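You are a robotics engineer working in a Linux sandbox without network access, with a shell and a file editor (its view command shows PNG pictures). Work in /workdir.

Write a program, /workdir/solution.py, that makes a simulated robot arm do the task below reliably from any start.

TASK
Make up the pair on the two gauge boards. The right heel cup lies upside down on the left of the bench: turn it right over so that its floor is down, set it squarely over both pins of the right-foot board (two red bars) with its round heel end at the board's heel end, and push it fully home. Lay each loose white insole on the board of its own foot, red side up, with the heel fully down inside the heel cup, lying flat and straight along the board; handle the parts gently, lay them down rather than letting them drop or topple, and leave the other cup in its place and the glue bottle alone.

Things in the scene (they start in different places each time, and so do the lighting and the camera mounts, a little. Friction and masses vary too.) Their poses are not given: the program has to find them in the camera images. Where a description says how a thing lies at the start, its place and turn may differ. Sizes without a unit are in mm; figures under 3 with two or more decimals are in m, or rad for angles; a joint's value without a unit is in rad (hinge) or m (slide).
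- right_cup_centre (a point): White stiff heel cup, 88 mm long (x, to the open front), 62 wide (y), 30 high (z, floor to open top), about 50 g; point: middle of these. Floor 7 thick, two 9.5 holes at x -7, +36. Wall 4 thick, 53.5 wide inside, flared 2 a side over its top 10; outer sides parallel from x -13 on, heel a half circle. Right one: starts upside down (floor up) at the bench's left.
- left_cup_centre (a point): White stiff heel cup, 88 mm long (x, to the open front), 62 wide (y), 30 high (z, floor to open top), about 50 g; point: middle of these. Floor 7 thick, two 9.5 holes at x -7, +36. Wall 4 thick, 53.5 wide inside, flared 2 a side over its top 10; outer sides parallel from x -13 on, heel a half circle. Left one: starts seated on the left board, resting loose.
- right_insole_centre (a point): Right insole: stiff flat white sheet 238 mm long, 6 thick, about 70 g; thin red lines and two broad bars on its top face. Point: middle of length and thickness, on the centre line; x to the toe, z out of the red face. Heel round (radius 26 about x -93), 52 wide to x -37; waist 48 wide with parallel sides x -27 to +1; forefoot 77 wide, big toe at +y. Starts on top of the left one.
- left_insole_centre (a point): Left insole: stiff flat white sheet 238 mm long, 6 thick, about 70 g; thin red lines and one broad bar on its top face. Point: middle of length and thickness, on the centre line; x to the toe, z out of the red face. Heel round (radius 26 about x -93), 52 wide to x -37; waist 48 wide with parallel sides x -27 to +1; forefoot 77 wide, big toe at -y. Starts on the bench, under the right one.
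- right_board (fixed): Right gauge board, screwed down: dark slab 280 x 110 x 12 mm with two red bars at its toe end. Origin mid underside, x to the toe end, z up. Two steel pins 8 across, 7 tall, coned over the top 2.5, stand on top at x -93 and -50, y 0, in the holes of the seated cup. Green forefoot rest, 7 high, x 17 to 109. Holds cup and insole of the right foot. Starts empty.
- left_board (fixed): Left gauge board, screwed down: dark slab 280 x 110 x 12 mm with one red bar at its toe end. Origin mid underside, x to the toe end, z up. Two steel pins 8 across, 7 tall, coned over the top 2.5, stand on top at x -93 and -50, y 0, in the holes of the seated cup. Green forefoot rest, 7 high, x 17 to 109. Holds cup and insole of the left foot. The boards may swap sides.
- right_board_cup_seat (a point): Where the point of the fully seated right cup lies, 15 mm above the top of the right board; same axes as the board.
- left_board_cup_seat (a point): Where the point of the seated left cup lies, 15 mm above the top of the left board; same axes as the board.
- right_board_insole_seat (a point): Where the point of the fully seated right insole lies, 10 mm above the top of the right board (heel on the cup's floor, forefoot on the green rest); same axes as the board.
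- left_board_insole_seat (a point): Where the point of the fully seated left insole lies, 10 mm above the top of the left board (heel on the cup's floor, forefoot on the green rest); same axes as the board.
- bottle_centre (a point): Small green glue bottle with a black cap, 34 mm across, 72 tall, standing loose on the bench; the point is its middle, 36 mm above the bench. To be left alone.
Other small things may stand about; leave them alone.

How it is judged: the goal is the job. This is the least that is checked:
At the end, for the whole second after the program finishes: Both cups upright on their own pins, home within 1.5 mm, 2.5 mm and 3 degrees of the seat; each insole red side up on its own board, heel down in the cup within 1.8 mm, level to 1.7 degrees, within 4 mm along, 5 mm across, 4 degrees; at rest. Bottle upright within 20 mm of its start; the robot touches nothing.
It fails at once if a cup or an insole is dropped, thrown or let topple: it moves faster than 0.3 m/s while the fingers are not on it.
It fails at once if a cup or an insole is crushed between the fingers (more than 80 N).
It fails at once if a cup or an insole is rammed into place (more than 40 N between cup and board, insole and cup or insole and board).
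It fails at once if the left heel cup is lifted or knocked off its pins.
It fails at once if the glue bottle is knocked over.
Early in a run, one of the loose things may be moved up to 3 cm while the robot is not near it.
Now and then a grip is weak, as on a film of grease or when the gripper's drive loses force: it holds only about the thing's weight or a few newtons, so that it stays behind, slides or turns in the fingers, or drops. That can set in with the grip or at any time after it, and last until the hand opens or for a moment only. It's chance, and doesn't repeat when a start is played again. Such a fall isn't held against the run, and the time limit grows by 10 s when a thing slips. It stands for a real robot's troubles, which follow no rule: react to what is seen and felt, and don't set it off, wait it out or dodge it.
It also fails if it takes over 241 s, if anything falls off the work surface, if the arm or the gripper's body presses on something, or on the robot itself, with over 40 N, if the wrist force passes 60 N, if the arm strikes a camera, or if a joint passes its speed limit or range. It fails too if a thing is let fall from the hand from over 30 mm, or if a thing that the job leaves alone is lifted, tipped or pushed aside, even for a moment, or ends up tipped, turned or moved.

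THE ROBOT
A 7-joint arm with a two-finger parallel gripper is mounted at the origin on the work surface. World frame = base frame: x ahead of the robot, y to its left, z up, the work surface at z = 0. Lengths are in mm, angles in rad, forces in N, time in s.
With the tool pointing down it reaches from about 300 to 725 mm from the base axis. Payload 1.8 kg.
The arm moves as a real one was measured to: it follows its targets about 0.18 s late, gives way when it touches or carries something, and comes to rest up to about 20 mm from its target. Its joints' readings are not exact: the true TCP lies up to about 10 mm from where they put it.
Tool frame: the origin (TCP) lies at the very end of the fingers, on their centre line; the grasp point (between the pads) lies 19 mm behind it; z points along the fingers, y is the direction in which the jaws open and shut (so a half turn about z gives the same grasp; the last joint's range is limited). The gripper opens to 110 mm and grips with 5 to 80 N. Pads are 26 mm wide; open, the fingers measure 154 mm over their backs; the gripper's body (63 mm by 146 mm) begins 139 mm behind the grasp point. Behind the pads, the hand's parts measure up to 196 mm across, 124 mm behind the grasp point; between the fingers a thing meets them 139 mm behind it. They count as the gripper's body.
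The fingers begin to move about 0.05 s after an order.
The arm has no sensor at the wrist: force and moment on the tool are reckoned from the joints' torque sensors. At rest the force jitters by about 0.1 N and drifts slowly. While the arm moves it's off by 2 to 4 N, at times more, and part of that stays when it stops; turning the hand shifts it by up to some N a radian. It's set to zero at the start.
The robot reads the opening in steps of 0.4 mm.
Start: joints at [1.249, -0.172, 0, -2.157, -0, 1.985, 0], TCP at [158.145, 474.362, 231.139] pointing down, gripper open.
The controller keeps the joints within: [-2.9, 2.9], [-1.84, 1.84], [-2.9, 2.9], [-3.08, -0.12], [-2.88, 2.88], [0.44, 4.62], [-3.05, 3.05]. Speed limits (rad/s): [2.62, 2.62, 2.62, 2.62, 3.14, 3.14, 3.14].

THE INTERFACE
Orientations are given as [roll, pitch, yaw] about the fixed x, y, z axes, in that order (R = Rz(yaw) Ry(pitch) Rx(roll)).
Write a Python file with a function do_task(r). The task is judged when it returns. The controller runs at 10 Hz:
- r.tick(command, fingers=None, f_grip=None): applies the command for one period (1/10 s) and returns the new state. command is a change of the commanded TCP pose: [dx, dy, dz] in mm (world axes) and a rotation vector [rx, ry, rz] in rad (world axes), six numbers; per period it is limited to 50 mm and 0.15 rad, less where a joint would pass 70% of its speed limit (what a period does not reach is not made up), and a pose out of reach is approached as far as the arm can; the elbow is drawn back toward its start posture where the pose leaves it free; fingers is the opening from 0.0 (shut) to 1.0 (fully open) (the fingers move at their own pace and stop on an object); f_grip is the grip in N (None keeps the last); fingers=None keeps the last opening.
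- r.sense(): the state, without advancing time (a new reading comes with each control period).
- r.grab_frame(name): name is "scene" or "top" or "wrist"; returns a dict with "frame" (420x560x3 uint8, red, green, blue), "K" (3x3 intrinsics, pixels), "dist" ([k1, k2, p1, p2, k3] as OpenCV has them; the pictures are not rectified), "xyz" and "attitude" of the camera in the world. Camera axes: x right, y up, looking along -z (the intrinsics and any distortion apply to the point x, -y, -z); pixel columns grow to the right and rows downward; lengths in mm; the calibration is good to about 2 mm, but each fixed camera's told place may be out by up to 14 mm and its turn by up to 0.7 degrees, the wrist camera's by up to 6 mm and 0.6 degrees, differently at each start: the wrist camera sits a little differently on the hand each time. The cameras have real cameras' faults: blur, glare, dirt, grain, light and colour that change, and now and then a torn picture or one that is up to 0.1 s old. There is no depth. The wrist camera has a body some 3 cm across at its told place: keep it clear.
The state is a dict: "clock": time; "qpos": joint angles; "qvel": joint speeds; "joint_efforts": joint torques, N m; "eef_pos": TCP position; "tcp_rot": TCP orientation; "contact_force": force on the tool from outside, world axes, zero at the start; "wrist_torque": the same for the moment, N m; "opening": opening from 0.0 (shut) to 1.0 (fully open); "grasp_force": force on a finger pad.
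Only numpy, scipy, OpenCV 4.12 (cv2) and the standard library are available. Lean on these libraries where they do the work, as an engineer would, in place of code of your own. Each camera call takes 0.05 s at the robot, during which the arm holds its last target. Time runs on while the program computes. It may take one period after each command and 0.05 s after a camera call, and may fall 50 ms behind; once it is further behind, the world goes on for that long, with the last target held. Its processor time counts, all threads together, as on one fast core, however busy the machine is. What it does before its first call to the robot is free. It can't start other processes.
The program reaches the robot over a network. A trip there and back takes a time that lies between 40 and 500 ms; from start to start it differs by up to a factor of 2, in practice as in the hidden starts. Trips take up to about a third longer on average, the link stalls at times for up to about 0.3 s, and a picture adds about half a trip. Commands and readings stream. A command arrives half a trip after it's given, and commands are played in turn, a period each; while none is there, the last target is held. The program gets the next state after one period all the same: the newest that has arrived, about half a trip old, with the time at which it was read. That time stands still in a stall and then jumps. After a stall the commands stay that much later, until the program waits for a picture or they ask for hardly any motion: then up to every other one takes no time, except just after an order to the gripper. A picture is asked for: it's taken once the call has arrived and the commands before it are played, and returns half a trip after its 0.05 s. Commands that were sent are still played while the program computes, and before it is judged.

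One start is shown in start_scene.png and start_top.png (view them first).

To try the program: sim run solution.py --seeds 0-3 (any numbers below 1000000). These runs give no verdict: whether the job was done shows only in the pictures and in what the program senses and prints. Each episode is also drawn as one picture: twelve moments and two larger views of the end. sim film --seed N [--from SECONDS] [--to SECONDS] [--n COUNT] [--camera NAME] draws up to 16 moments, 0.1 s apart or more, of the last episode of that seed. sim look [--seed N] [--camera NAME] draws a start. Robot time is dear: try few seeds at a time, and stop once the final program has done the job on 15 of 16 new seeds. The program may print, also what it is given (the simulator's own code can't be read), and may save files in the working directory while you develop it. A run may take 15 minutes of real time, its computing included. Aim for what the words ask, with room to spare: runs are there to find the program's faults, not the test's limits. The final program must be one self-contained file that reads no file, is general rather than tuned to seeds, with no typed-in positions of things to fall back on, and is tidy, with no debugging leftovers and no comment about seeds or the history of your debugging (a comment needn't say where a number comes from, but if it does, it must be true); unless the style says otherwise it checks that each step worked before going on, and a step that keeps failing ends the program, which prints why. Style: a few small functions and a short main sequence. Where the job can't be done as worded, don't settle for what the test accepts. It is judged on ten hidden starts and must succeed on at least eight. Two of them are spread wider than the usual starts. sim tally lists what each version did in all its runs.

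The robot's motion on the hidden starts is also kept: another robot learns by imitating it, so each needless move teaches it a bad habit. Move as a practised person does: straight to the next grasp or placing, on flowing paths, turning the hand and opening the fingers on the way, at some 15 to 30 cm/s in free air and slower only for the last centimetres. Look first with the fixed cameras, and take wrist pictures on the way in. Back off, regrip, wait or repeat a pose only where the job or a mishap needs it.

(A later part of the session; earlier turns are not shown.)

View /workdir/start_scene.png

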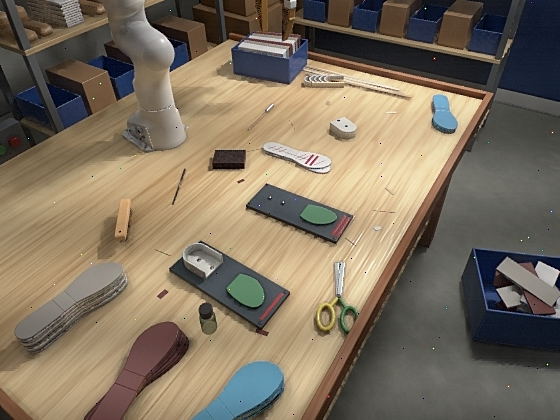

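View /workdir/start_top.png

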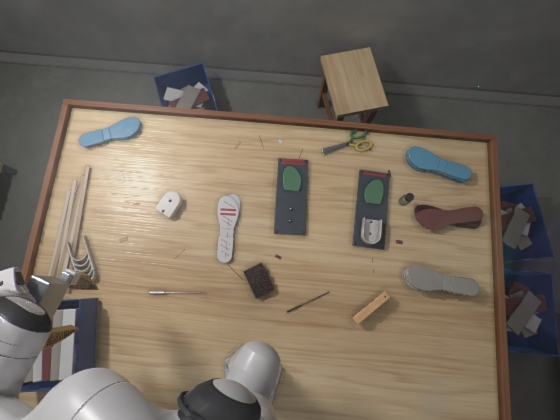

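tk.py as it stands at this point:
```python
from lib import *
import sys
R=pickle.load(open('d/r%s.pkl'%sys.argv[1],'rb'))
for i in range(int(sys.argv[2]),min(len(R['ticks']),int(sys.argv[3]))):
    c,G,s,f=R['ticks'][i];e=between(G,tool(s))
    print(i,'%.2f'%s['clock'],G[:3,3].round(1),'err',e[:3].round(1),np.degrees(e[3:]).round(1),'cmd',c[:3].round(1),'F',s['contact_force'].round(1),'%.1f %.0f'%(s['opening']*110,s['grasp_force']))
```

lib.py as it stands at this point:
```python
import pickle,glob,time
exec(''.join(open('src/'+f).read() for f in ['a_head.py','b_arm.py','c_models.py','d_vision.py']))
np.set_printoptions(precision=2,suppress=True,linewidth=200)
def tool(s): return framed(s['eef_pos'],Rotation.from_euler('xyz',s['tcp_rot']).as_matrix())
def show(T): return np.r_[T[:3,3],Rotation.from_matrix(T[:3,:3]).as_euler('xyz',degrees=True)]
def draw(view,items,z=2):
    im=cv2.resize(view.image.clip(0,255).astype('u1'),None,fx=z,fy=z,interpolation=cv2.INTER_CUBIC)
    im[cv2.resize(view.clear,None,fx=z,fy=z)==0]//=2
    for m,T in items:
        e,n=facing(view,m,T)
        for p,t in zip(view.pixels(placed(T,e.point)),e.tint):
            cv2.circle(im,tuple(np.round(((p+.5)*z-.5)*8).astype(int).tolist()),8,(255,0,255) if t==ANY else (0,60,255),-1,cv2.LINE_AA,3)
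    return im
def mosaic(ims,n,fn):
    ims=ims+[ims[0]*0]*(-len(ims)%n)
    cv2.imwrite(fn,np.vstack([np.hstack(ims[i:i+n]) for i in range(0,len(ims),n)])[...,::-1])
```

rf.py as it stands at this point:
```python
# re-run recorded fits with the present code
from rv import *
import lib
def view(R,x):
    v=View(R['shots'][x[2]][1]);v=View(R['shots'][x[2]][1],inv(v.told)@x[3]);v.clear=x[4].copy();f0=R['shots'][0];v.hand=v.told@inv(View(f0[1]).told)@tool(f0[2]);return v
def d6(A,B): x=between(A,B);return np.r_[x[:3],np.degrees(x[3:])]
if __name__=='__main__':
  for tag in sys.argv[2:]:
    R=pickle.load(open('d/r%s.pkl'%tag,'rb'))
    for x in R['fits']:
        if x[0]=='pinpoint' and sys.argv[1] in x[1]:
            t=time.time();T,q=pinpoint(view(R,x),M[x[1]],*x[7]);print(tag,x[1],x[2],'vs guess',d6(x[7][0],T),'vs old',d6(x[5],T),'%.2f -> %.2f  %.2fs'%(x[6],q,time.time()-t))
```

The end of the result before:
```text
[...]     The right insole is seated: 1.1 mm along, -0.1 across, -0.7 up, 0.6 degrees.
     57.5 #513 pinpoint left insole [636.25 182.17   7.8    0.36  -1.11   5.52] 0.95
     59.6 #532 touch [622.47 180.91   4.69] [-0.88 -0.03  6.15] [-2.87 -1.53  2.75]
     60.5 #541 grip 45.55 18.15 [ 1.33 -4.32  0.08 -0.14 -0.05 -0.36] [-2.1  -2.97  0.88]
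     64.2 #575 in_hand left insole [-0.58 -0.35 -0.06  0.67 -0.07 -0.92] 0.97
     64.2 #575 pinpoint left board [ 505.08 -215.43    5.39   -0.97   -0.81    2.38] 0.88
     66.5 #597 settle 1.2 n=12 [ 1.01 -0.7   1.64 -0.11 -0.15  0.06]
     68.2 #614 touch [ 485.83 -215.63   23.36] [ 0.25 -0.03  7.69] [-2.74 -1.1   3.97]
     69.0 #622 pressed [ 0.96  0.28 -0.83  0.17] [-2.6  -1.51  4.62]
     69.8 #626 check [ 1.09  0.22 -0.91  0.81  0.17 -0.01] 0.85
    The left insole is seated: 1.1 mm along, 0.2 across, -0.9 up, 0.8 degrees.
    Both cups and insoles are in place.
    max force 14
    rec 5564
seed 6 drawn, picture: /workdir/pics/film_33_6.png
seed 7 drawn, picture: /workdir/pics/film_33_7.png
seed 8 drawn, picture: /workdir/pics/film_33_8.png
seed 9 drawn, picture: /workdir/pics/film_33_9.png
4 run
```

```bash
cd /workdir && python3 tk.py 0473 155 197; echo; python3 tk.py 0473 378 418; echo;  python3 tk.py 0473 468 496; echo; python3 tk.py 3879 322 343;python3 tk.py 3879 166 182; python3 - <<'E'
from lib import *
R=pickle.load(open('d/r3879.pkl','rb'))
F=np.array([t[2]['contact_force'] for t in R['ticks']]);print(np.flatnonzero(norm(F,axis=1)>13))
E
```

View /workdir/pics/film_33_8.png

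```text
155 18.68 [460.8 360.1 104.7] err [1.5 2.2 6.4] [-0.4 -0.9  0.2] cmd [-1.1 -0.9 -8.7] F [-2.  -2.7 -1.6] 99.9 0
156 18.80 [459.8 359.5  97.7] err [ 1.9  3.  12.6] [-2.1 -2.5  0.3] cmd [-1.1 -0.1 -8.4] F [-1.9 -3.1 -0.2] 99.9 0
157 18.90 [458.4 358.6  88.1] err [ 2.   3.9 18.5] [-4.  -4.2  0.2] cmd [-1.6  0.6 -6.9] F [-1.1 -2.8 -0.3] 99.9 0
158 18.99 [456.6 358.   77.7] err [ 1.9  2.8 21.8] [-5.8 -5.7  0.2] cmd [-4.7  3.3 -5.5] F [-2.  -2.5 -0.2] 99.9 0
159 19.10 [453.3 359.4  68. ] err [ 1.4 -1.2 21.5] [-6.1 -5.7  0.4] cmd [-5.7  4.8 -3.3] F [-1.  -2.2 -0.8] 99.9 0
160 19.18 [448.3 363.5  60.5] err [ 3.9 -6.2 21. ] [-5.6 -5.   0.5] cmd [-5.   5.2 -2.2] F [-1.2 -3.  -0.7] 99.9 0
161 19.30 [442.6 369.3  56. ] err [  6.1 -11.1  14.2] [-3.3 -2.7  0.3] cmd [ -4.6   7.5 -11.8] F [-0.4 -2.5 -0.8] 99.9 0
162 19.39 [437.2 375.2  53.7] err [  8.3 -13.7   8.2] [-1.4 -1.   0.1] cmd [-4.   0.3 -0.2] F [-1.4 -3.4 -2.2] 99.9 0
163 19.48 [433.5 379.4  52.2] err [  8.4 -12.9   3.6] [-0.1  0.1 -0. ] cmd [-0.1  0.6 -0.4] F [-1.4 -2.9 -2.8] 99.9 0
164 19.59 [431.9 381.1  51.5] err [ 5.4 -8.3  0.4] [0.6 0.6 0. ] cmd [-0.7  0.8 -0.1] F [-1.6 -3.4 -2.7] 99.9 0
165 19.68 [431.8 381.3  51.5] err [ 4.4 -3.5 -0.8] [ 0.6  0.4 -0.1] cmd [-2.5 -1.2 -1.2] F [-1.5 -2.2 -1.3] 99.9 0
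166 19.79 [431.8 381.3  51.5] err [ 4.2  1.4 -0.1] [ 0.7  0.1 -0.1] cmd [-0.8 -2.2 -1. ] F [-1.7 -2.4 -0.4] 99.9 0
167 19.90 [431.8 381.3  51.5] err [4.2 3.5 1. ] [ 0.8 -0.1 -0.1] cmd [-0.1 -1.6  0.7] F [-1.7 -2.1 -0.5] 84.4 0
168 19.98 [431.8 381.3  51.5] err [3.8 3.7 1.7] [ 0.7 -0.2 -0. ] cmd [-0.6 -0.1  0.2] F [-2.  -1.8 -0.7] 80.9 0
169 20.09 [431.8 381.3  51.5] err [2.9 2.4 1.1] [ 0.3 -0.2  0.2] cmd [-0.5  0.   0.1] F [-1.9 -1.2 -1.6] 80.2 0
170 20.15 [431.8 381.3  51.5] err [2.6 1.6 0.9] [ 0.2 -0.2  0.2] cmd [1.4 2.9 1.8] F [-1.5 -0.7 -1. ] 79.9 0
171 20.15 [431.8 381.3  51.5] err [2.6 1.6 0.9] [ 0.2 -0.2  0.2] cmd [-0.   0.2  0.1] F [-1.5 -0.7 -1. ] 79.9 0
172 20.39 [431.8 381.3  51.5] err [ 1.8 -0.5  1.4] [ 0.1 -0.1  0.1] cmd [-0.3 -0.1 -0.1] F [-2.4 -1.7 -1. ] 79.9 0
173 20.50 [431.8 381.3  51.5] err [ 1.6 -0.8  1.7] [ 0.2 -0.   0.1] cmd [-0.7 -0.1 -2.4] F [-2.6 -2.1 -1. ] 79.9 0
174 20.57 [431.8 381.3  51.5] err [ 1.7 -0.4  1.8] [ 0.2 -0.  -0. ] cmd [-0.4 -0.2 -0.6] F [-1.9 -2.8 -0.6] 79.9 0
175 20.70 [431.8 381.3  51.5] err [2.2 1.4 2.8] [ 0.5 -0.  -0.4] cmd [-4.7 -4.3  2.8] F [-2. -2. -2.] 79.9 0
176 20.80 [431.8 381.3  51.5] err [2.4 2.1 3.6] [ 0.7  0.  -0.6] cmd [ 2.7 -1.4  1.5] F [-2.1 -2.3 -1.8] 79.9 0
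177 20.90 [431.8 381.3  51.5] err [2.5 2.3 3.5] [ 0.8  0.  -0.7] cmd [ 0.2 -0.2 -0.8] F [-2.1 -2.7 -1.9] 79.9 0
178 20.99 [431.8 381.3  51.5] err [2.2 2.1 2.5] [ 0.7 -0.1 -0.7] cmd [ 0.1  0.1 -1.4] F [-2.2 -2.5 -1.6] 79.9 0
179 21.10 [431.8 381.3  51.5] err [0.5 1.  1.6] [ 0.5 -0.2 -0.3] cmd [ 0.6  0.6 -2.1] F [-1.4 -3.2 -1.7] 79.9 0
180 21.20 [431.8 381.3  51.5] err [-1.4 -0.6  0.3] [ 0.2 -0.2  0.2] cmd [3.1 4.4 1.9] F [-2.1 -2.6 -2.2] 79.9 0
181 21.29 [431.8 381.3  51.5] err [-2.6 -1.7 -0.5] [-0.2 -0.1  0.4] cmd [-0.3 -0.2 -1.1] F [-1.3 -2.2 -1.2] 79.9 0
182 21.39 [431.8 381.3  51.5] err [-3.2 -2.3 -0.9] [-0.5 -0.   0.6] cmd [0.4 0.3 0. ] F [-1.1 -2.2 -0.9] 79.9 0
183 21.50 [431.8 381.3  51.5] err [-3.6 -2.8 -1.1] [-0.7  0.   0.7] cmd [0.5 0.4 0.1] F [-2.2 -2.5 -0.5] 79.9 0
184 21.60 [431.8 381.3  51.5] err [-3.6 -2.3 -0.4] [-0.7  0.1  0.6] cmd [ 0.6  0.5 -0. ] F [-1.3 -2.4 -0.9] 79.9 0
185 21.70 [431.8 381.3  51.5] err [-3.5 -1.3  0.8] [-0.3  0.2  0.6] cmd [-2.4 -2.3  4.8] F [-1.4 -2.5 -0.8] 79.9 0
186 21.80 [431.8 381.3  51.5] err [-3.3 -0.5  1.7] [0.  0.4 0.4] cmd [-0.2 -0.2  0.4] F [-1.9 -2.9 -1.6] 79.9 0
187 21.90 [431.8 381.3  51.5] err [-2.8 -0.3  2.1] [0.3 0.5 0.3] cmd [ 0. -0.  0.] F [-2.1 -2.3 -1.7] 79.9 0
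188 22.00 [431.8 381.3  51.5] err [-2.4 -0.1  2.4] [0.4 0.6 0.2] cmd [ 0. -0. -0.] F [-1.8 -2.1 -2.4] 76.0 0
189 22.10 [431.8 381.3  51.5] err [-1.9  0.   3.4] [0.6 0.6 0.1] cmd [ 0. -0. -0.] F [-2.7 -1.  -1.7] 69.7 0
190 22.20 [431.8 381.3  51.5] err [-1.5  0.2  4.7] [0.8 0.6 0.1] cmd [ 0. -0. -0.] F [-2.7 -1.4 -1.2] 62.7 0
191 22.28 [431.8 381.3  51.5] err [-1.4  0.1  5.3] [0.8 0.5 0.1] cmd [ 0. -0. -0.] F [-2.5 -1.8 -1.9] 58.9 30
192 22.40 [431.8 381.3  51.5] err [-1.5 -0.4  5.4] [0.8 0.5 0.2] cmd [ 0. -0. -0.] F [-3.1 -1.8 -2. ] 58.9 30
193 22.50 [431.8 381.3  51.5] err [-1.6 -0.6  5.5] [0.9 0.4 0.2] cmd [ 0.8  3.1 -4.2] F [-3.1 -2.  -2.3] 58.9 30
194 22.60 [431.8 381.3  52.6] err [-1.7 -0.7  4.5] [0.9 0.4 0.3] cmd [-4.1 -2.9 16.2] F [-3.3 -1.8 -2.7] 58.9 30
195 22.70 [431.8 381.3  58.7] err [-1.8 -0.8 -1.3] [0.9 0.4 0.3] cmd [ 0.1 -0.4 15.5] F [-3.  -1.5 -3. ] 58.9 30
196 22.78 [431.8 381.3  70. ] err [ -1.9  -0.9 -12.5] [0.9 0.3 0.4] cmd [-0.4 -0.2 13. ] F [-2.9 -1.4 -3. ] 58.9 30

378 42.92 [ 521.6 -159.2   74.1] err [2.7 4.8 0.9] [ 0.  -0.4  0. ] cmd [-3.5 -5.4 -3.7] F [ 1.1 -2.8 -0.7] 45.6 18
379 43.02 [ 519.3 -165.9   71.7] err [ 4.5 10.5  3.1] [ 0.  -0.4 -0.1] cmd [-3.4 -9.8 -3.5] F [ 1.7 -2.2 -0.1] 45.6 18
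380 43.10 [ 516.1 -175.5   68.3] err [ 6.5 17.4  5.7] [ 0.  -0.4 -0.1] cmd [  1.4 -12.1  -2.1] F [ 1.9 -2.1 -0.3] 45.6 18
381 43.20 [ 512.3 -186.6   64.4] err [ 7.2 21.7  7.6] [ 0.1 -0.2 -0.1] cmd [-2.3 -9.3 -3. ] F [ 1.2 -1.3  0.1] 45.6 18
382 43.31 [ 508.8 -197.2   60.6] err [ 6.9 21.8  8.2] [ 0.1 -0.1 -0.1] cmd [-1.9 -6.4 -2.3] F [ 1.6 -3.3 -0.2] 45.6 18
383 43.41 [ 505.9 -205.7   57.6] err [ 6.2 19.5  7.7] [ 0.  -0.1 -0.1] cmd [-1.1 -3.4 -1.3] F [ 2.  -2.6 -0. ] 45.6 18
384 43.52 [ 504.2 -210.8   55.8] err [ 4.1 13.6  5.5] [-0.  -0.  -0.1] cmd [ 0.2  0.4 -0.6] F [ 1.2 -2.8 -0.4] 45.6 18
385 43.59 [ 503.6 -212.5   55.2] err [2.4 9.3 3.5] [-0.  0. -0.] cmd [-0.8 -1.6 -0.4] F [ 0.8 -2.8 -1.4] 45.6 18
386 43.59 [ 503.5 -212.6   55.1] err [2.5 9.4 3.5] [-0.  0. -0.] cmd [-2.3 -4.6 -0.2] F [ 0.8 -2.8 -1.4] 45.6 18
387 43.82 [ 503.5 -212.6   55.1] err [-0.8  0.7 -0.9] [-0.   0.1  0. ] cmd [-0.1 -0.4 -0. ] F [ 1.4 -2.2  0.1] 45.6 18
388 43.89 [ 503.5 -212.6   55.1] err [-0.9  0.4 -1.3] [-0.   0.1  0. ] cmd [-8.7  5.2  9.2] F [ 1.1 -1.6  0.1] 45.6 18
389 44.02 [ 503.5 -212.6   55.1] err [-0.7  0.5 -1.3] [-0.   0.1  0.1] cmd [-1.1  0.6  1.1] F [ 1.2 -1.9  0.1] 45.6 18
390 44.09 [ 503.5 -212.6   55.1] err [-0.7  0.4 -1.2] [-0.   0.1  0. ] cmd [-0.2  0.1  0.2] F [ 1.5 -1.8 -0.3] 45.6 18
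391 44.22 [ 503.5 -212.6   55.1] err [-0.8  0.  -1.1] [-0.   0.1 -0. ] cmd [ 0.1 -0.   0.1] F [ 1.3 -1.8 -0.3] 45.6 18
392 44.29 [ 503.5 -212.6   55.1] err [-0.6 -0.  -0.9] [-0.   0.1 -0. ] cmd [0.  0.  0.1] F [ 1.1 -1.9 -1.1] 45.6 18
393 44.41 [ 503.5 -212.6   55.1] err [-0.1  0.1 -0. ] [-0. -0.  0.] cmd [ 0.2 -0.1 -0.5] F [ 0.9 -2.3 -1.2] 45.6 18
394 44.49 [ 503.5 -212.6   55.1] err [0.3 0.2 0.6] [-0.  -0.1  0. ] cmd [ 3.3 -2.  -6.3] F [ 0.9 -2.2 -0.9] 45.6 18
395 44.62 [ 503.5 -212.6   55.1] err [0.7 0.3 1.2] [-0.  -0.2  0. ] cmd [ 0.5 -0.4 -1.2] F [ 1.1 -2.3 -0.5] 45.6 18
396 44.72 [ 503.5 -212.6   55.1] err [0.8 0.4 1.3] [ 0.  -0.2  0. ] cmd [ 0.1 -0.1 -0.3] F [ 1.1 -2.3 -0.4] 45.6 18
397 44.82 [ 503.5 -212.6   55.1] err [0.8 0.5 1.3] [ 0.  -0.2  0. ] cmd [-0.2  0.  -0.2] F [ 1.  -2.5 -0.5] 45.6 18
398 44.91 [ 503.5 -212.6   55.1] err [0.7 0.5 1.2] [ 0.1 -0.2  0. ] cmd [ 0.4 -0.4 -7.8] F [ 1.1 -2.6 -0.4] 45.6 18
399 45.00 [ 503.5 -212.6   52.9] err [0.5 0.5 3. ] [ 0.1 -0.1  0. ] cmd [ 0.8 -0.3 -0.8] F [ 1.2 -2.7  0.1] 45.6 18
400 45.12 [ 503.5 -212.6   50.7] err [0.1 0.5 4.4] [ 0.1 -0.1  0. ] cmd [-0.   0.  -2.3] F [ 1.5 -2.7 -0. ] 45.6 18
401 45.19 [ 503.5 -212.6   48.5] err [-0.2  0.5  6. ] [0.1 0.  0. ] cmd [ 0.1  0.2 -2.2] F [ 1.8 -1.9  0.6] 45.6 18
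402 45.29 [ 503.5 -212.6   46.3] err [-0.8  0.4  6.4] [0.1 0.1 0. ] cmd [ 0.9  1.8 -2.2] F [ 2.3 -2.1 -0.5] 45.6 18
403 45.41 [ 503.5 -212.6   44.1] err [-0.4 -0.   6. ] [0.1 0.1 0. ] cmd [ 0.7  1.3 -2.2] F [ 1.6 -2.1  0.1] 45.6 18
404 45.52 [ 503.5 -212.6   41.9] err [-0.1 -0.3  5.6] [0.1 0.1 0. ] cmd [ 0.1  0.2 -2.2] F [ 0.8 -2.5  0.7] 45.6 18
405 45.62 [ 503.5 -212.6   39.7] err [ 0.  -0.3  5.4] [0.1 0.1 0. ] cmd [-0.1 -0.  -2.2] F [ 1.4 -2.5  0.5] 45.6 18
406 45.68 [ 503.5 -212.6   37.5] err [ 0.2 -0.2  6. ] [0.1 0.1 0. ] cmd [-0.3 -0.5 -2.2] F [ 1.3 -2.3  0.5] 45.6 18
407 45.78 [ 503.5 -212.6   35.3] err [ 0.4 -0.1  6. ] [0.1 0.1 0. ] cmd [-0.4 -0.8 -2.2] F [ 0.8 -2.9 -0.4] 45.6 18
408 45.91 [ 503.5 -212.6   33.1] err [ 0.5 -0.1  5.6] [0.1 0.  0. ] cmd [-0.7 -1.4 -2.2] F [ 0.9 -3.  -0.4] 45.6 18
409 46.01 [ 503.5 -212.6   30.9] err [ 0.5 -0.2  5.7] [ 0.1 -0.  -0. ] cmd [-0.3 -0.5 -2.2] F [ 1.  -3.1  0. ] 45.6 18
410 46.11 [ 503.5 -212.6   28.7] err [ 0.5 -0.2  5.7] [ 0.1 -0.  -0. ] cmd [-0.1 -0.  -2.2] F [ 0.9 -2.2  0.1] 45.6 18
411 46.22 [ 503.5 -212.6   26.5] err [ 0.4 -0.3  5.5] [ 0.1 -0.   0. ] cmd [-0.1  0.1 -2.2] F [ 0.2 -2.5  0. ] 45.6 18
412 46.32 [ 503.5 -212.6   24.3] err [ 0.3 -0.3  5.6] [ 0. -0. -0.] cmd [-0.   0.1 -2.2] F [ 0.5 -2.8 -0.4] 45.6 18
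413 46.40 [ 503.5 -212.6   22.1] err [ 0.2 -0.5  5.9] [-0.  0. -0.] cmd [ 1.   2.3 -2.3] F [ 0.6 -2.9 -0.1] 45.6 18
414 46.52 [ 503.5 -212.6   19.9] err [ 0.1 -0.5  5.5] [-0.1  0.  -0. ] cmd [ 0.3  0.8 -2.2] F [ 0.6 -2.5 -0.6] 45.6 18
415 46.62 [ 503.5 -212.6   17.7] err [ 0.1 -0.5  5.6] [-0.1  0.  -0. ] cmd [-0.   0.1 -2.2] F [-1.4 -1.6  9.2] 45.6 18
416 46.71 [ 503.5 -212.6   23.4] err [ 0.5 -0.5  0.1] [-0.1 -0.1 -0. ] cmd [-6.1 -1.   3.3] F [-0.3 -2.8  2.7] 45.6 18
417 46.81 [ 503.5 -212.6   23.5] err [ 0.9 -0.6 -0. ] [-0.1 -0.1 -0.1] cmd [-1.6  0.5 -0.1] F [-0.5 -2.8  4. ] 45.6 18

468 52.77 [552.6  95.2   1.9] err [0.9 0.5 5.2] [0.1 0.1 0.1] cmd [-0.2 -0.  -1.5] F [ 0.7 -2.2 -0.3] 79.9 0
469 52.87 [552.6  95.2   0.4] err [1.  0.5 5.4] [0.1 0.1 0.1] cmd [-0.1  0.1 -1.5] F [ 0.4 -2.2  0.3] 79.9 0
470 52.97 [552.6  95.2  -1.1] err [1.  0.2 5.2] [0.1 0.1 0.1] cmd [-0.1  0.1 -1.5] F [ 0.1 -1.5  1.2] 79.9 1
471 53.07 [552.6  95.2  -2.6] err [1.1 0.3 6.3] [0.1 0.1 0.1] cmd [-0.1  0.  -1.5] F [-0.9 -1.8  4.8] 79.9 3
472 53.14 [553.7  95.5   3.7] err [ 0. -0. -0.] [-0. -0.  0.] cmd [-3.3 -1.1  8.1] F [-1.  -1.5  4.9] 79.9 3
473 53.26 [553.7  95.5   3.7] err [ 0.  -0.  -0.1] [-0.1 -0.   0. ] cmd [-0.8 -0.3  2. ] F [-0.9 -1.8  5.8] 79.9 3
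474 53.38 [553.7  95.5   3.7] err [ 0.1 -0.  -0.1] [-0.1 -0.   0. ] cmd [2.1 0.2 5.6] F [-1.2 -1.8  6.9] 79.9 3
475 53.47 [553.7  95.5   3.7] err [ 0.   0.  -0.2] [-0.2 -0.  -0. ] cmd [-0.1 -0.   0.3] F [-1.4 -2.1  7.9] 79.9 4
476 53.55 [553.7  95.5   3.7] err [0.2 0.  0. ] [-0.1 -0.1 -0. ] cmd [0.  0.  0.1] F [-1.4 -2.2  5.9] 79.9 2
477 53.67 [553.7  95.5   3.7] err [ 0.4 -0.6  0.2] [-0.1 -0.1 -0.1] cmd [0.  0.  0.1] F [ 0.6 -3.1  3. ] 66.2 1
478 53.77 [553.7  95.5   3.7] err [ 0.7 -2.   0.4] [-0.2 -0.1 -0.1] cmd [0. 0. 0.] F [ 0.4 -3.3  1.2] 54.3 0
479 53.88 [553.7  95.5   3.7] err [ 0.8 -2.3  0.4] [-0.2 -0.1 -0.1] cmd [0. 0. 0.] F [ 0.2 -2.9  0.8] 46.6 5
480 53.96 [553.7  95.5   3.7] err [ 0.8 -2.2  0.4] [-0.2 -0.1 -0.1] cmd [ 0.  0. -0.] F [ 0.6 -3.   1.1] 45.6 18
481 54.07 [553.7  95.5   3.7] err [ 0.7 -2.1  0.4] [-0.2 -0.1 -0.1] cmd [ 0.  0. -0.] F [ 0.7 -2.4  1. ] 45.9 6
482 54.17 [553.7  95.5   3.7] err [ 0.6 -1.6  0.4] [-0.1 -0.1 -0.1] cmd [ 0.  0. -0.] F [ 0.6 -2.3  1.3] 47.3 2
483 54.27 [553.7  95.5   3.7] err [ 0.6 -1.3  0.4] [-0.1 -0.1 -0.1] cmd [ 0.  0. -0.] F [ 0.6 -2.3  1. ] 47.3 2
484 54.36 [553.7  95.5   3.7] err [ 0.6 -1.3  0.4] [-0.1 -0.1 -0.1] cmd [ 0.  0. -0.] F [ 0.5 -2.2  1. ] 47.3 2
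485 54.45 [553.7  95.5   3.7] err [ 0.5 -1.1  0.4] [-0.1 -0.1 -0.1] cmd [ 0.  0. -0.] F [ 0.3 -1.7  1.2] 58.2 0
486 54.55 [553.7  95.5   3.7] err [ 0.3 -0.2  0.4] [-0.1 -0.1 -0.1] cmd [ 0.  0. -0.] F [ 0.3 -1.7  0.9] 66.9 0
487 54.67 [553.7  95.5   3.7] err [0.3 0.5 0.4] [-0.1 -0.1 -0. ] cmd [ 0.   0.  -0.1] F [ 0.9 -2.   0.8] 68.0 0
488 54.77 [553.7  95.5   3.7] err [0.3 0.4 0.4] [-0.1 -0.1 -0. ] cmd [ 0.   0.  -0.1] F [ 1.1 -2.1  0.9] 68.0 0
489 54.83 [553.7  95.5   3.7] err [0.3 0.3 0.4] [-0.1 -0.1 -0. ] cmd [ 0.   0.  -0.1] F [ 1.1 -2.3  0.6] 68.0 0
490 54.98 [553.7  95.5   3.7] err [ 0.4 -0.3  0.4] [-0.1 -0.1 -0.1] cmd [ 0.  0. -0.] F [ 0.9 -3.3  1. ] 62.4 0
491 55.08 [553.7  95.5   3.7] err [ 0.5 -1.4  0.3] [-0.1 -0.1 -0.1] cmd [ 0.   0.  -0.1] F [ 0.3 -3.   1.2] 55.4 0
492 55.17 [553.7  95.5   3.7] err [ 0.6 -2.1  0.3] [-0.2 -0.1 -0.1] cmd [ 0.   0.  -0.1] F [ 0.9 -2.9  0.9] 48.4 0
493 55.27 [553.7  95.5   3.7] err [ 0.6 -2.1  0.3] [-0.2 -0.1 -0.1] cmd [ 0.  0. -0.] F [ 0.8 -3.   0.9] 44.2 18
494 55.36 [553.7  95.5   3.7] err [ 0.6 -2.1  0.3] [-0.2 -0.1 -0.1] cmd [ 0.  0. -0.] F [ 0.9 -3.   1.1] 44.2 19
495 55.47 [553.7  95.5   3.7] err [ 0.6 -2.1  0.3] [-0.2 -0.1 -0.1] cmd [-2.8 -0.3  6.2] F [ 0.8 -3.1  1.3] 44.2 19

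322 37.02 [543.3 162.8  10.2] err [0.7 0.1 0.2] [ 0.  -0.2 -0. ] cmd [0.7 0.2 1. ] F [-1.1  3.5  0.5] 65.9 0
323 37.12 [543.3 162.8  10.2] err [0.6 0.1 0.1] [ 0.  -0.2 -0. ] cmd [ 0.3  0.1 -0.1] F [-1.4  3.5  0.4] 65.9 0
324 37.19 [543.3 162.8  10.2] err [0.5 0.1 0.1] [ 0.  -0.1 -0. ] cmd [ 0.1  0.1 -0.2] F [-0.9  3.3  0.3] 61.3 0
325 37.33 [543.3 162.8  10.2] err [ 0.4  0.2 -0. ] [ 0.  -0.1 -0. ] cmd [-0.   0.  -0.1] F [-1.2  3.1 -0. ] 53.3 0
326 37.40 [543.3 162.8  10.2] err [ 0.4  0.1 -0.1] [ 0.  -0.1 -0. ] cmd [-0.1  0.  -0.1] F [-1.3  3.4  0.2] 47.3 2
327 37.51 [543.3 162.8  10.2] err [ 0.4  0.  -0.1] [ 0.  -0.1  0. ] cmd [-0.1 -0.  -0.1] F [-1.2  2.8  0.2] 44.2 18
328 37.59 [543.3 162.8  10.2] err [ 0.4  0.  -0.1] [ 0.  -0.1  0. ] cmd [-0.   0.  -0.1] F [-1.1  2.7  0.2] 45.9 6
329 37.69 [543.3 162.8  10.2] err [ 0.4  0.1 -0.1] [ 0.  -0.1  0. ] cmd [-0.  0. -0.] F [-1.2  2.9  0.1] 47.0 3
330 37.82 [543.3 162.8  10.2] err [ 0.4  0.1 -0.1] [ 0.  -0.1  0. ] cmd [-0.  0. -0.] F [-1.3  3.   0.2] 47.0 3
331 37.92 [543.3 162.8  10.2] err [ 0.4  0.1 -0.1] [ 0.  -0.1  0. ] cmd [-0.   0.  -0.1] F [-1.3  2.9  0.2] 47.0 3
332 38.02 [543.3 162.8  10.2] err [ 0.4  0.1 -0.1] [ 0.  -0.1  0. ] cmd [-0.  0. -0.] F [-1.1  2.8  0.1] 47.0 3
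333 38.12 [543.3 162.8  10.2] err [ 0.3  0.2 -0.1] [ 0.1 -0.1 -0. ] cmd [ 0.   0.  -0.1] F [-1.4  3.2 -0.1] 62.0 0
334 38.22 [543.3 162.8  10.2] err [ 0.2  0.3 -0.2] [ 0.1 -0.1  0. ] cmd [ 0.  0. -0.] F [-1.5  3.  -0.1] 67.3 0
335 38.33 [543.3 162.8  10.2] err [ 0.2  0.4 -0.2] [ 0.1 -0.1  0. ] cmd [ 0.  0. -0.] F [-1.4  3.3  0. ] 68.0 0
336 38.42 [543.3 162.8  10.2] err [ 0.2  0.3 -0.2] [ 0.1 -0.1  0. ] cmd [ 0.   0.  -0.1] F [-1.2  3.2  0.1] 68.0 0
337 38.51 [543.3 162.8  10.2] err [ 0.2  0.3 -0.3] [ 0.1 -0.1 -0. ] cmd [ 0.  0. -0.] F [-1.2  3.1 -0.1] 68.0 0
338 38.62 [543.3 162.8  10.2] err [ 0.1  0.3 -0.3] [ 0.1 -0.1 -0. ] cmd [ 0.  0. -0.] F [-1.2  2.9  0. ] 62.4 0
339 38.72 [543.3 162.8  10.2] err [ 0.1  0.3 -0.3] [ 0.1 -0.1 -0. ] cmd [ 0.   0.  -0.1] F [-1.1  3.  -0.1] 55.4 0
340 38.82 [543.3 162.8  10.2] err [ 0.2  0.1 -0.3] [ 0.  -0.1  0. ] cmd [ 0.   0.  -0.1] F [-1.2  3.1  1. ] 48.4 0
341 38.91 [543.3 162.8  10.2] err [ 0.2 -0.  -0.3] [ 0.  -0.1  0. ] cmd [ 0.   0.  -0.1] F [-1.5  3.1  1. ] 44.2 18
342 39.02 [543.3 162.8  10.2] err [ 0.2 -0.  -0.3] [ 0.  -0.1  0. ] cmd [ 0.  0. -0.] F [-1.4  3.3  0.9] 44.2 18
166 20.09 [390.3 425.1  51.8] err [1.6 0.4 1.4] [ 0.4 -0.1 -0.2] cmd [-0.3 -2.  -1.6] F [2.1 4.7 2.3] 79.9 0
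167 20.17 [390.3 425.1  51.8] err [2.  1.1 1.5] [ 0.5 -0.1 -0.4] cmd [-0.1 -0.   1.3] F [2.2 4.2 1.8] 79.9 0
168 20.28 [390.3 425.1  51.8] err [1.8 1.8 1.6] [ 0.6 -0.1 -0.5] cmd [-0.7 -0.2  2.9] F [2.9 4.  1.9] 74.3 0
169 20.38 [390.3 425.1  51.8] err [0.8 1.1 1.2] [ 0.5 -0.2 -0.3] cmd [-0.5 -0.5  2.1] F [2.4 3.  1.8] 67.3 0
170 20.48 [390.3 425.1  51.8] err [0.3 0.7 1.4] [ 0.5 -0.2 -0.1] cmd [-0.  -0.3  0.8] F [2.9 2.9 1.3] 60.6 5
171 20.52 [390.3 425.1  51.8] err [0.2 0.6 1.8] [ 0.6 -0.3 -0. ] cmd [ 0.2 -0.1  0.4] F [2.4 2.9 1. ] 59.2 30
172 20.52 [390.3 425.1  51.8] err [0.2 0.6 1.8] [ 0.6 -0.3 -0. ] cmd [ 0.2 -0.   0.2] F [2.4 2.9 1. ] 59.2 30
173 20.79 [390.3 425.1  51.8] err [ 0.6 -0.1  4.8] [ 1.  -0.4  0.1] cmd [0.1 0.  0. ] F [2.5 4.2 0.8] 58.2 23
174 20.88 [390.3 425.1  51.8] err [ 0.9 -0.3  5.2] [ 1.  -0.4  0.1] cmd [ 0.2 -0.1  0.2] F [2.5 4.2 1.3] 58.2 23
175 20.98 [390.3 425.1  51.8] err [ 0.9 -0.6  5.4] [ 1.1 -0.5  0.1] cmd [-3.3 -0.2  3.1] F [2.4 4.2 1.3] 58.2 23
176 21.07 [390.3 425.1  52.9] err [ 0.7 -0.7  4.5] [ 1.1 -0.5  0.2] cmd [0.1 0.2 9.8] F [2.1 4.3 1.4] 58.2 23
177 21.19 [390.3 425.1  59. ] err [ 0.4 -0.8 -1. ] [ 1.1 -0.6  0.3] cmd [ 0.1  0.4 15.3] F [2.3 3.7 1.1] 58.2 23
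178 21.28 [390.3 425.1  70.3] err [  0.3  -1.  -12. ] [ 1.2 -0.6  0.4] cmd [-0.5 -0.6 12.5] F [2.7 3.7 0.7] 58.2 23
179 21.38 [390.3 424.9  84.2] err [  0.3  -0.7 -25.3] [ 1.  -0.3  0.3] cmd [-0.5 -2.2  9.2] F [3.1 3.8 0.8] 58.2 23
180 21.49 [390.4 423.6  96.7] err [ -0.1   1.5 -36.1] [ 0.6  0.5 -0. ] cmd [ 0.  -5.4  2.9] F [ 3.5  4.  -0.3] 58.2 23
181 21.57 [390.6 420.5 104.3] err [  0.1   5.9 -40.4] [ 0.7  1.2 -0.3] cmd [ -2.4 -11.7  -4.1] F [ 2.9  3.6 -1.1] 58.2 23
[200]
```

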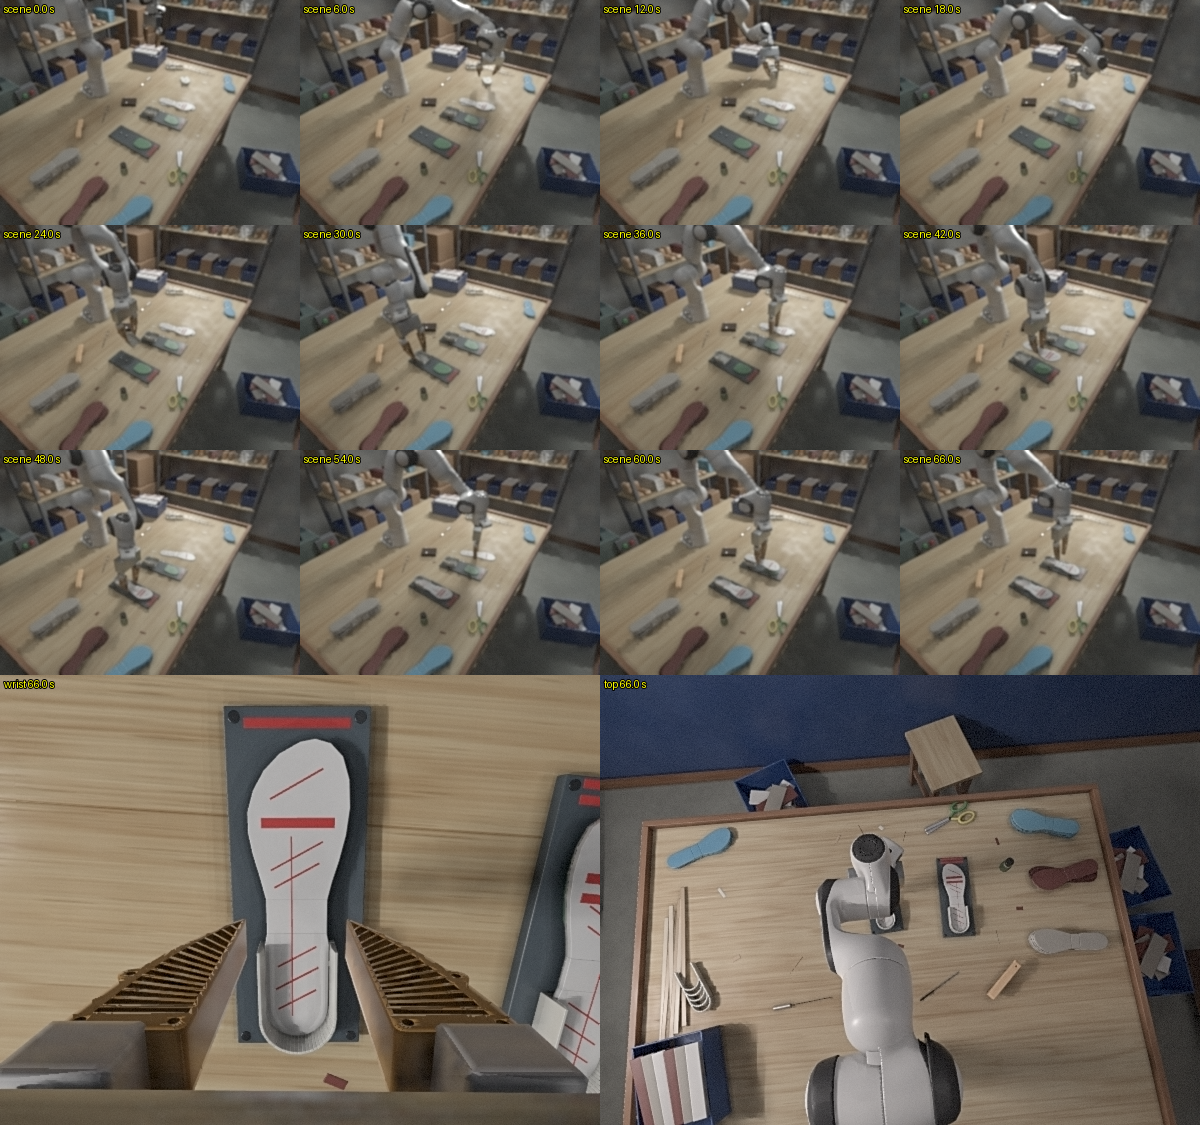

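```bash
cd /workdir && cat plant.py; python3 - <<'E'
from lib import *
R=pickle.load(open('d/r0473.pkl','rb'));qh=np.array(R['shots'][0][2]['qpos'])
for k in range(160,196,2):
    s=R['ticks'][k][2];q=s['qpos'];J=kinematics(q)[1];pull=ELBOW_PULL*(qh-q)
    print(k,q,(s['qvel']*100).round(1),(1000*(pull-np.linalg.pinv(J)@J@pull)).round(1))
E
python3 tk.py 3879 195 204
python3 - <<'E'
from rf import *
for tag in '0473 1639 3879 5564'.split():
    R=pickle.load(open('d/r%s.pkl'%tag,'rb'))
    for x in R['fits']:
        if x[0]=='in_hand' and 'cup' in x[1]:
            v=view(R,x);h=x[7][0];r=[]
            for i in range(3):
                h,m=in_hand(v,CUP,h);r.append('%s %.2f'%(d6(x[7][0],h).round(1),m))
            print(tag,*r,sep='\n   ')
E
```

```text
import numpy as np,sys
exec(open('src/a_head.py').read()+open('src/b_try.py').read())
from id5 import mass
class Fake:
    def __init__(s,seed):
        g=s.g=np.random.default_rng(seed);s.q0=np.array([1.249,-0.172,0,-2.157,0,1.985,0])
        s.q=s.q0.copy();s.v=np.zeros(7);s.qt=s.q0.copy();s.T=kinematics(s.q)[0]
        s.F=FRICTION*g.uniform(.75,1.3,7);s.b=SAG+g.normal(0,.17,7);s.kq=JOINT_SPRING*g.uniform(.9,1.1,7);s.kx=HAND_SPRING*g.uniform(.9,1.2)
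        s.D=JOINT_DAMPER*g.uniform(.8,1.1,7);s.A=np.diag([.2,.3,.2,.1,.05,.05,.06])
        s.n=g.integers(7,16);s.hist=[(s.q,s.v)]*30;s.pull=g.uniform(.7,1.3,7);s.k=0;s.w=HAND_WEIGHT+g.normal(0,.8)
    def sense(s):
        q,v=s.hist[-1-s.n];T=kinematics(q)[0]
        return dict(qpos=q,qvel=v+s.g.normal(0,.0012,7),eef_pos=T[:3,3],tcp_rot=Rotation.from_matrix(T[:3,:3]).as_euler('xyz'),opening=1.,contact_force=np.zeros(3))
    def tick(s,c,*a):
        s.T=shifted(s.T,c);old=s.qt;s.qt=joints_toward(s.qt,s.T,old+(s.q0-old)*s.pull)
        k=np.max(abs(s.qt-old)/(Q_STEP/.045*.07))
        if k>1: s.qt=old+(s.qt-old)/k;s.T=kinematics(s.qt)[0]
        if s.k%3==0:s.M=mass(s.q)+s.A
        s.k+=1
        J=kinematics(s.q,120)[1];K=s.kq+J.T@s.kx@J;dt=.02;A=s.D+J.T@HAND_DAMPER@J+s.M/dt+K*dt*.5;Al=A.tolist();F=s.F.tolist()
        for i in range(5):
            r=(K@(old+(s.qt-old)*(i+.5)/5-s.q)-s.b-s.w*J[2]+s.M@s.v/dt).tolist();v=s.v.tolist()
            for it in range(8):
                for j in range(7):
                    a=Al[j];v[j]=0;z=r[j]-(a[0]*v[0]+a[1]*v[1]+a[2]*v[2]+a[3]*v[3]+a[4]*v[4]+a[5]*v[5]+a[6]*v[6]);f=F[j]
                    v[j]=(z-f)/a[j] if z>f else (z+f)/a[j] if z<-f else 0
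            s.v=np.array(v);s.q=s.q+s.v*dt;s.hist.append((s.q,s.v))
        return s.sense()
def trial(seed):
    a=Arm(Fake(seed));g=np.random.default_rng(seed);out=[];ov=[]
    for H in [hand_at(500,380,15,-50,-45),hand_at(g.uniform(440,600),g.uniform(-250,0),25,0,25),hand_at(560,200,10,15),hand_at(520,-200,20,0)]:
        a.move(raised(H,60))
        for i in range(7):
            a.step(a.goal)
            if i==4: o=norm(between(a.hand,a.goal)[:3])
        H=shifted(H,np.r_[g.normal(0,7,3),g.normal(0,.01,3)])
        a.move(raised(H,20),speed=100);e=[]
        for i in range(18):
            d=between(a.hand,a.goal);e.append([norm(d[:2]),abs(d[2])*(i<8),np.degrees(norm(d[3:])),o]);a.step(raised(a.goal,-1.5*(i>=7)))
        out.append(e)
    return out
160 [ 0.05  0.81  0.15 -1.55  0.8   1.55  0.71] [-29.1  67.1  19.7  37.9   9.7 -32.1 -13.8] [-3.1  0.3  4.  -0.2 -2.3  1.4  1.1]
162 [ 0.    0.94  0.2  -1.48  0.82  1.51  0.69] [-16.3  46.6  21.7  20.1   4.8  -5.9  -7.2] [-2.4  0.3  3.2 -0.2 -2.1  1.3  0.9]
164 [-0.01  0.98  0.23 -1.47  0.82  1.51  0.68] [ 0.1  3.1 12.2 -6.7  0.1 16.6 -1.6] [-1.7  0.3  2.2 -0.2 -1.5  0.9  0.7]
166 [-0.01  0.98  0.25 -1.48  0.82  1.54  0.68] [ 0.  -3.3  5.6 -3.4  0.1  6.7 -0.2] [-1.1  0.2  1.4 -0.1 -1.   0.6  0.4]
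168 [-0.01  0.97  0.25 -1.49  0.82  1.55  0.68] [ 0.  -2.8  0.6 -2.3 -3.2  0.6  2.1] [-0.9  0.2  1.2 -0.1 -0.8  0.5  0.4]
170 [-0.01  0.97  0.26 -1.49  0.81  1.55  0.68] [-3.5 -2.1  2.8 -3.  -4.9  1.8  2.3] [-0.7  0.1  1.  -0.1 -0.7  0.4  0.3]
172 [-0.02  0.97  0.27 -1.5   0.8   1.55  0.69] [-5.2 -0.4  4.9 -2.7 -2.4  1.7  0.7] [-0.2  0.   0.3 -0.  -0.2  0.1  0.1]
174 [-0.03  0.97  0.28 -1.5   0.8   1.56  0.69] [-5.4  0.1  7.3 -3.4  0.   5.8 -0.1] [-0.  0.  0. -0. -0.  0.  0.]
176 [-0.05  0.97  0.29 -1.51  0.8   1.57  0.69] [-5.4  0.1  5.8 -3.5 -0.   3.3  0. ] [ 0.6 -0.1 -0.8  0.1  0.5 -0.3 -0.2]
178 [-0.05  0.97  0.3  -1.52  0.8   1.57  0.69] [-1.6  0.   2.7 -1.4 -4.1  3.   0.2] [ 0.8 -0.2 -1.1  0.1  0.8 -0.4 -0.4]
180 [-0.05  0.97  0.31 -1.52  0.78  1.57  0.69] [ -1.3  -0.1   2.7   0.2 -10.4  -0.1   7.9] [ 1.2 -0.3 -1.6  0.1  1.1 -0.6 -0.5]
182 [-0.06  0.97  0.31 -1.51  0.76  1.57  0.7 ] [-0.8 -0.1  1.9  0.8 -4.7  0.   4.3] [ 1.5 -0.4 -1.9  0.1  1.3 -0.8 -0.6]
184 [-0.06  0.97  0.32 -1.51  0.76  1.57  0.71] [-3.7  1.5  5.2  0.3  0.3 -0.1  0.8] [ 1.6 -0.4 -2.1  0.2  1.5 -0.8 -0.7]
186 [-0.07  0.97  0.33 -1.51  0.76  1.57  0.71] [-5.7  3.9  5.7  0.8  0.  -0.   0.1] [ 2.  -0.5 -2.6  0.2  1.8 -1.1 -0.9]
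188 [-0.08  0.98  0.34 -1.51  0.76  1.57  0.71] [-3.2  2.1  3.2  0.6 -0.1  0.1  0.1] [ 2.2 -0.6 -2.9  0.2  2.1 -1.2 -1. ]
190 [-0.09  0.98  0.35 -1.51  0.76  1.57  0.71] [-3.7 -0.1  4.4 -0.  -1.5  0.5 -0.3] [ 2.5 -0.7 -3.2  0.2  2.3 -1.3 -1.1]
192 [-0.09  0.98  0.35 -1.51  0.75  1.57  0.71] [-1.3 -0.   1.4  0.1 -1.8 -0.   0. ] [ 2.7 -0.8 -3.5  0.3  2.5 -1.4 -1.2]
194 [-0.09  0.98  0.35 -1.51  0.75  1.57  0.71] [-1.   0.1  1.5 -0.  -1.2 -0.   0. ] [ 2.8 -0.8 -3.6  0.3  2.6 -1.5 -1.3]
195 22.99 [409.5  71.2  95.5] err [ -1.  138.2   1.5] [ 7.1 17.5 -6.5] cmd [  2.2 -37.2  -0.7] F [1.6 6.2 1.3] 58.2 23
196 23.08 [411.5  33.2  94.3] err [ -0.2 142.7   1.8] [ 7.3 18.1 -6.8] cmd [  2.2 -36.7  -0.6] F [1.4 5.5 1.1] 58.2 23
197 23.18 [413.5  -4.1  93.1] err [  0.6 142.    2.2] [ 7.3 18.  -6.9] cmd [  2.2 -35.6  -0.5] F [1.4 5.  1.4] 58.2 23
198 23.27 [415.5 -40.1  91.9] err [  0.8 145.6   2.9] [ 7.5 18.4 -7.3] cmd [  2.1 -33.4  -0.4] F [0.8 5.6 0.8] 58.2 23
199 23.38 [417.4 -74.5  90.8] err [  1.3 133.9   3.5] [ 7.  17.  -6.9] cmd [  2.  -30.2  -0.3] F [0.6 5.7 0.7] 58.2 23
200 23.48 [ 419.1 -106.6   89.8] err [  0.9 139.6   7.7] [ 8.4 16.5 -6.6] cmd [  1.9 -27.8  -0.4] F [ 1.7 21.8  5.3] 57.8 30
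201 23.57 [ 420.7 -136.1   88.9] err [  1.2 145.   10. ] [ 8.2 16.2 -6.2] cmd [  3.7 -21.1  -0.7] F [0.4 6.9 1.8] 57.8 30
202 23.68 [ 422.1 -162.7   88. ] err [  2.  118.7   7.9] [ 5.9 13.8 -5.7] cmd [  5.1 -25.2  -8.5] F [-0.3  5.9  0.3] 57.8 30
203 23.77 [ 423.4 -186.1   87.3] err [ -0.4 103.9   6.8] [ 5.4 12.8 -5.5] cmd [  1.2 -20.   -1.2] F [-0.4  5.  -0. ] 57.8 30
0473
   [ 2.1 -0.3  1.1  0.2  0.4  1. ] 0.81
   [ 2.1 -0.3  1.1  0.2  0.4  1.1] 0.81
   [ 2.1 -0.3  1.2  0.3  0.4  1.1] 0.81
0473
   [ 5.5 -0.7  4.4  0.   3.   0.8] 0.96
   [ 5.4 -0.7  4.4  0.1  3.   0.9] 0.96
   [ 5.4 -0.7  4.4  0.1  3.   0.9] 0.96
1639
   [ 0.7  0.3  0.2 -0.2  0.5  0.3] 0.70
   [ 0.6  0.3  0.3 -0.2  0.5  0.4] 0.70
   [ 0.6  0.3  0.3 -0.2  0.5  0.4] 0.70
1639
   [ 1.5  0.   3.8 -0.3 -0.4  1. ] 0.86
   [ 0.9  0.2  5.8 -1.6  0.2  0.8] 0.96
   [ 0.7  0.2  6.4 -1.8  0.8  0.7] 0.96
1639
   [-0.7  0.2  1.8 -1.3  0.5 -0.2] 0.94
   [-0.9  0.2  2.3 -1.4  1.  -0.2] 0.94
   [-1.   0.2  2.5 -1.4  1.2 -0.2] 0.94
3879
   [ 2.3  0.3 -0.7 -0.4 -0.5 -0.1] 0.51
   [ 2.7  0.4  0.1 -0.5  0.3 -0.2] 0.64
   [ 2.7  0.3  0.6 -0.1  0.4  0.3] 0.64
3879
   [-0.9 -0.6  2.7  1.7 -5.3 -1.4] 0.93
   [-0.8 -0.6  2.6  1.9 -5.7 -1.4] 0.93
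   [-0.7 -0.6  2.5  1.9 -5.8 -1.4] 0.93
5564
   [1.9 0.1 0.4 0.1 0.4 0.7] 0.65
   [1.9 0.2 0.5 0.1 0.4 0.9] 0.65
   [1.9 0.2 0.5 0.1 0.4 0.9] 0.65
5564
   [ 2.5  0.2  3.9 -1.5 -0.1  1.2] 0.79
   [ 1.7  0.6  6.3 -3.6  0.6  0.7] 0.93
   [ 1.5  0.6  6.9 -3.8  1.3  0.7] 0.93
5564
   [-1.   0.3  2.5 -2.   0.3 -0.4] 0.94
   [-1.2  0.4  3.1 -2.2  0.8 -0.5] 0.94
   [-1.2  0.4  3.3 -2.2  1.1 -0.5] 0.94
```

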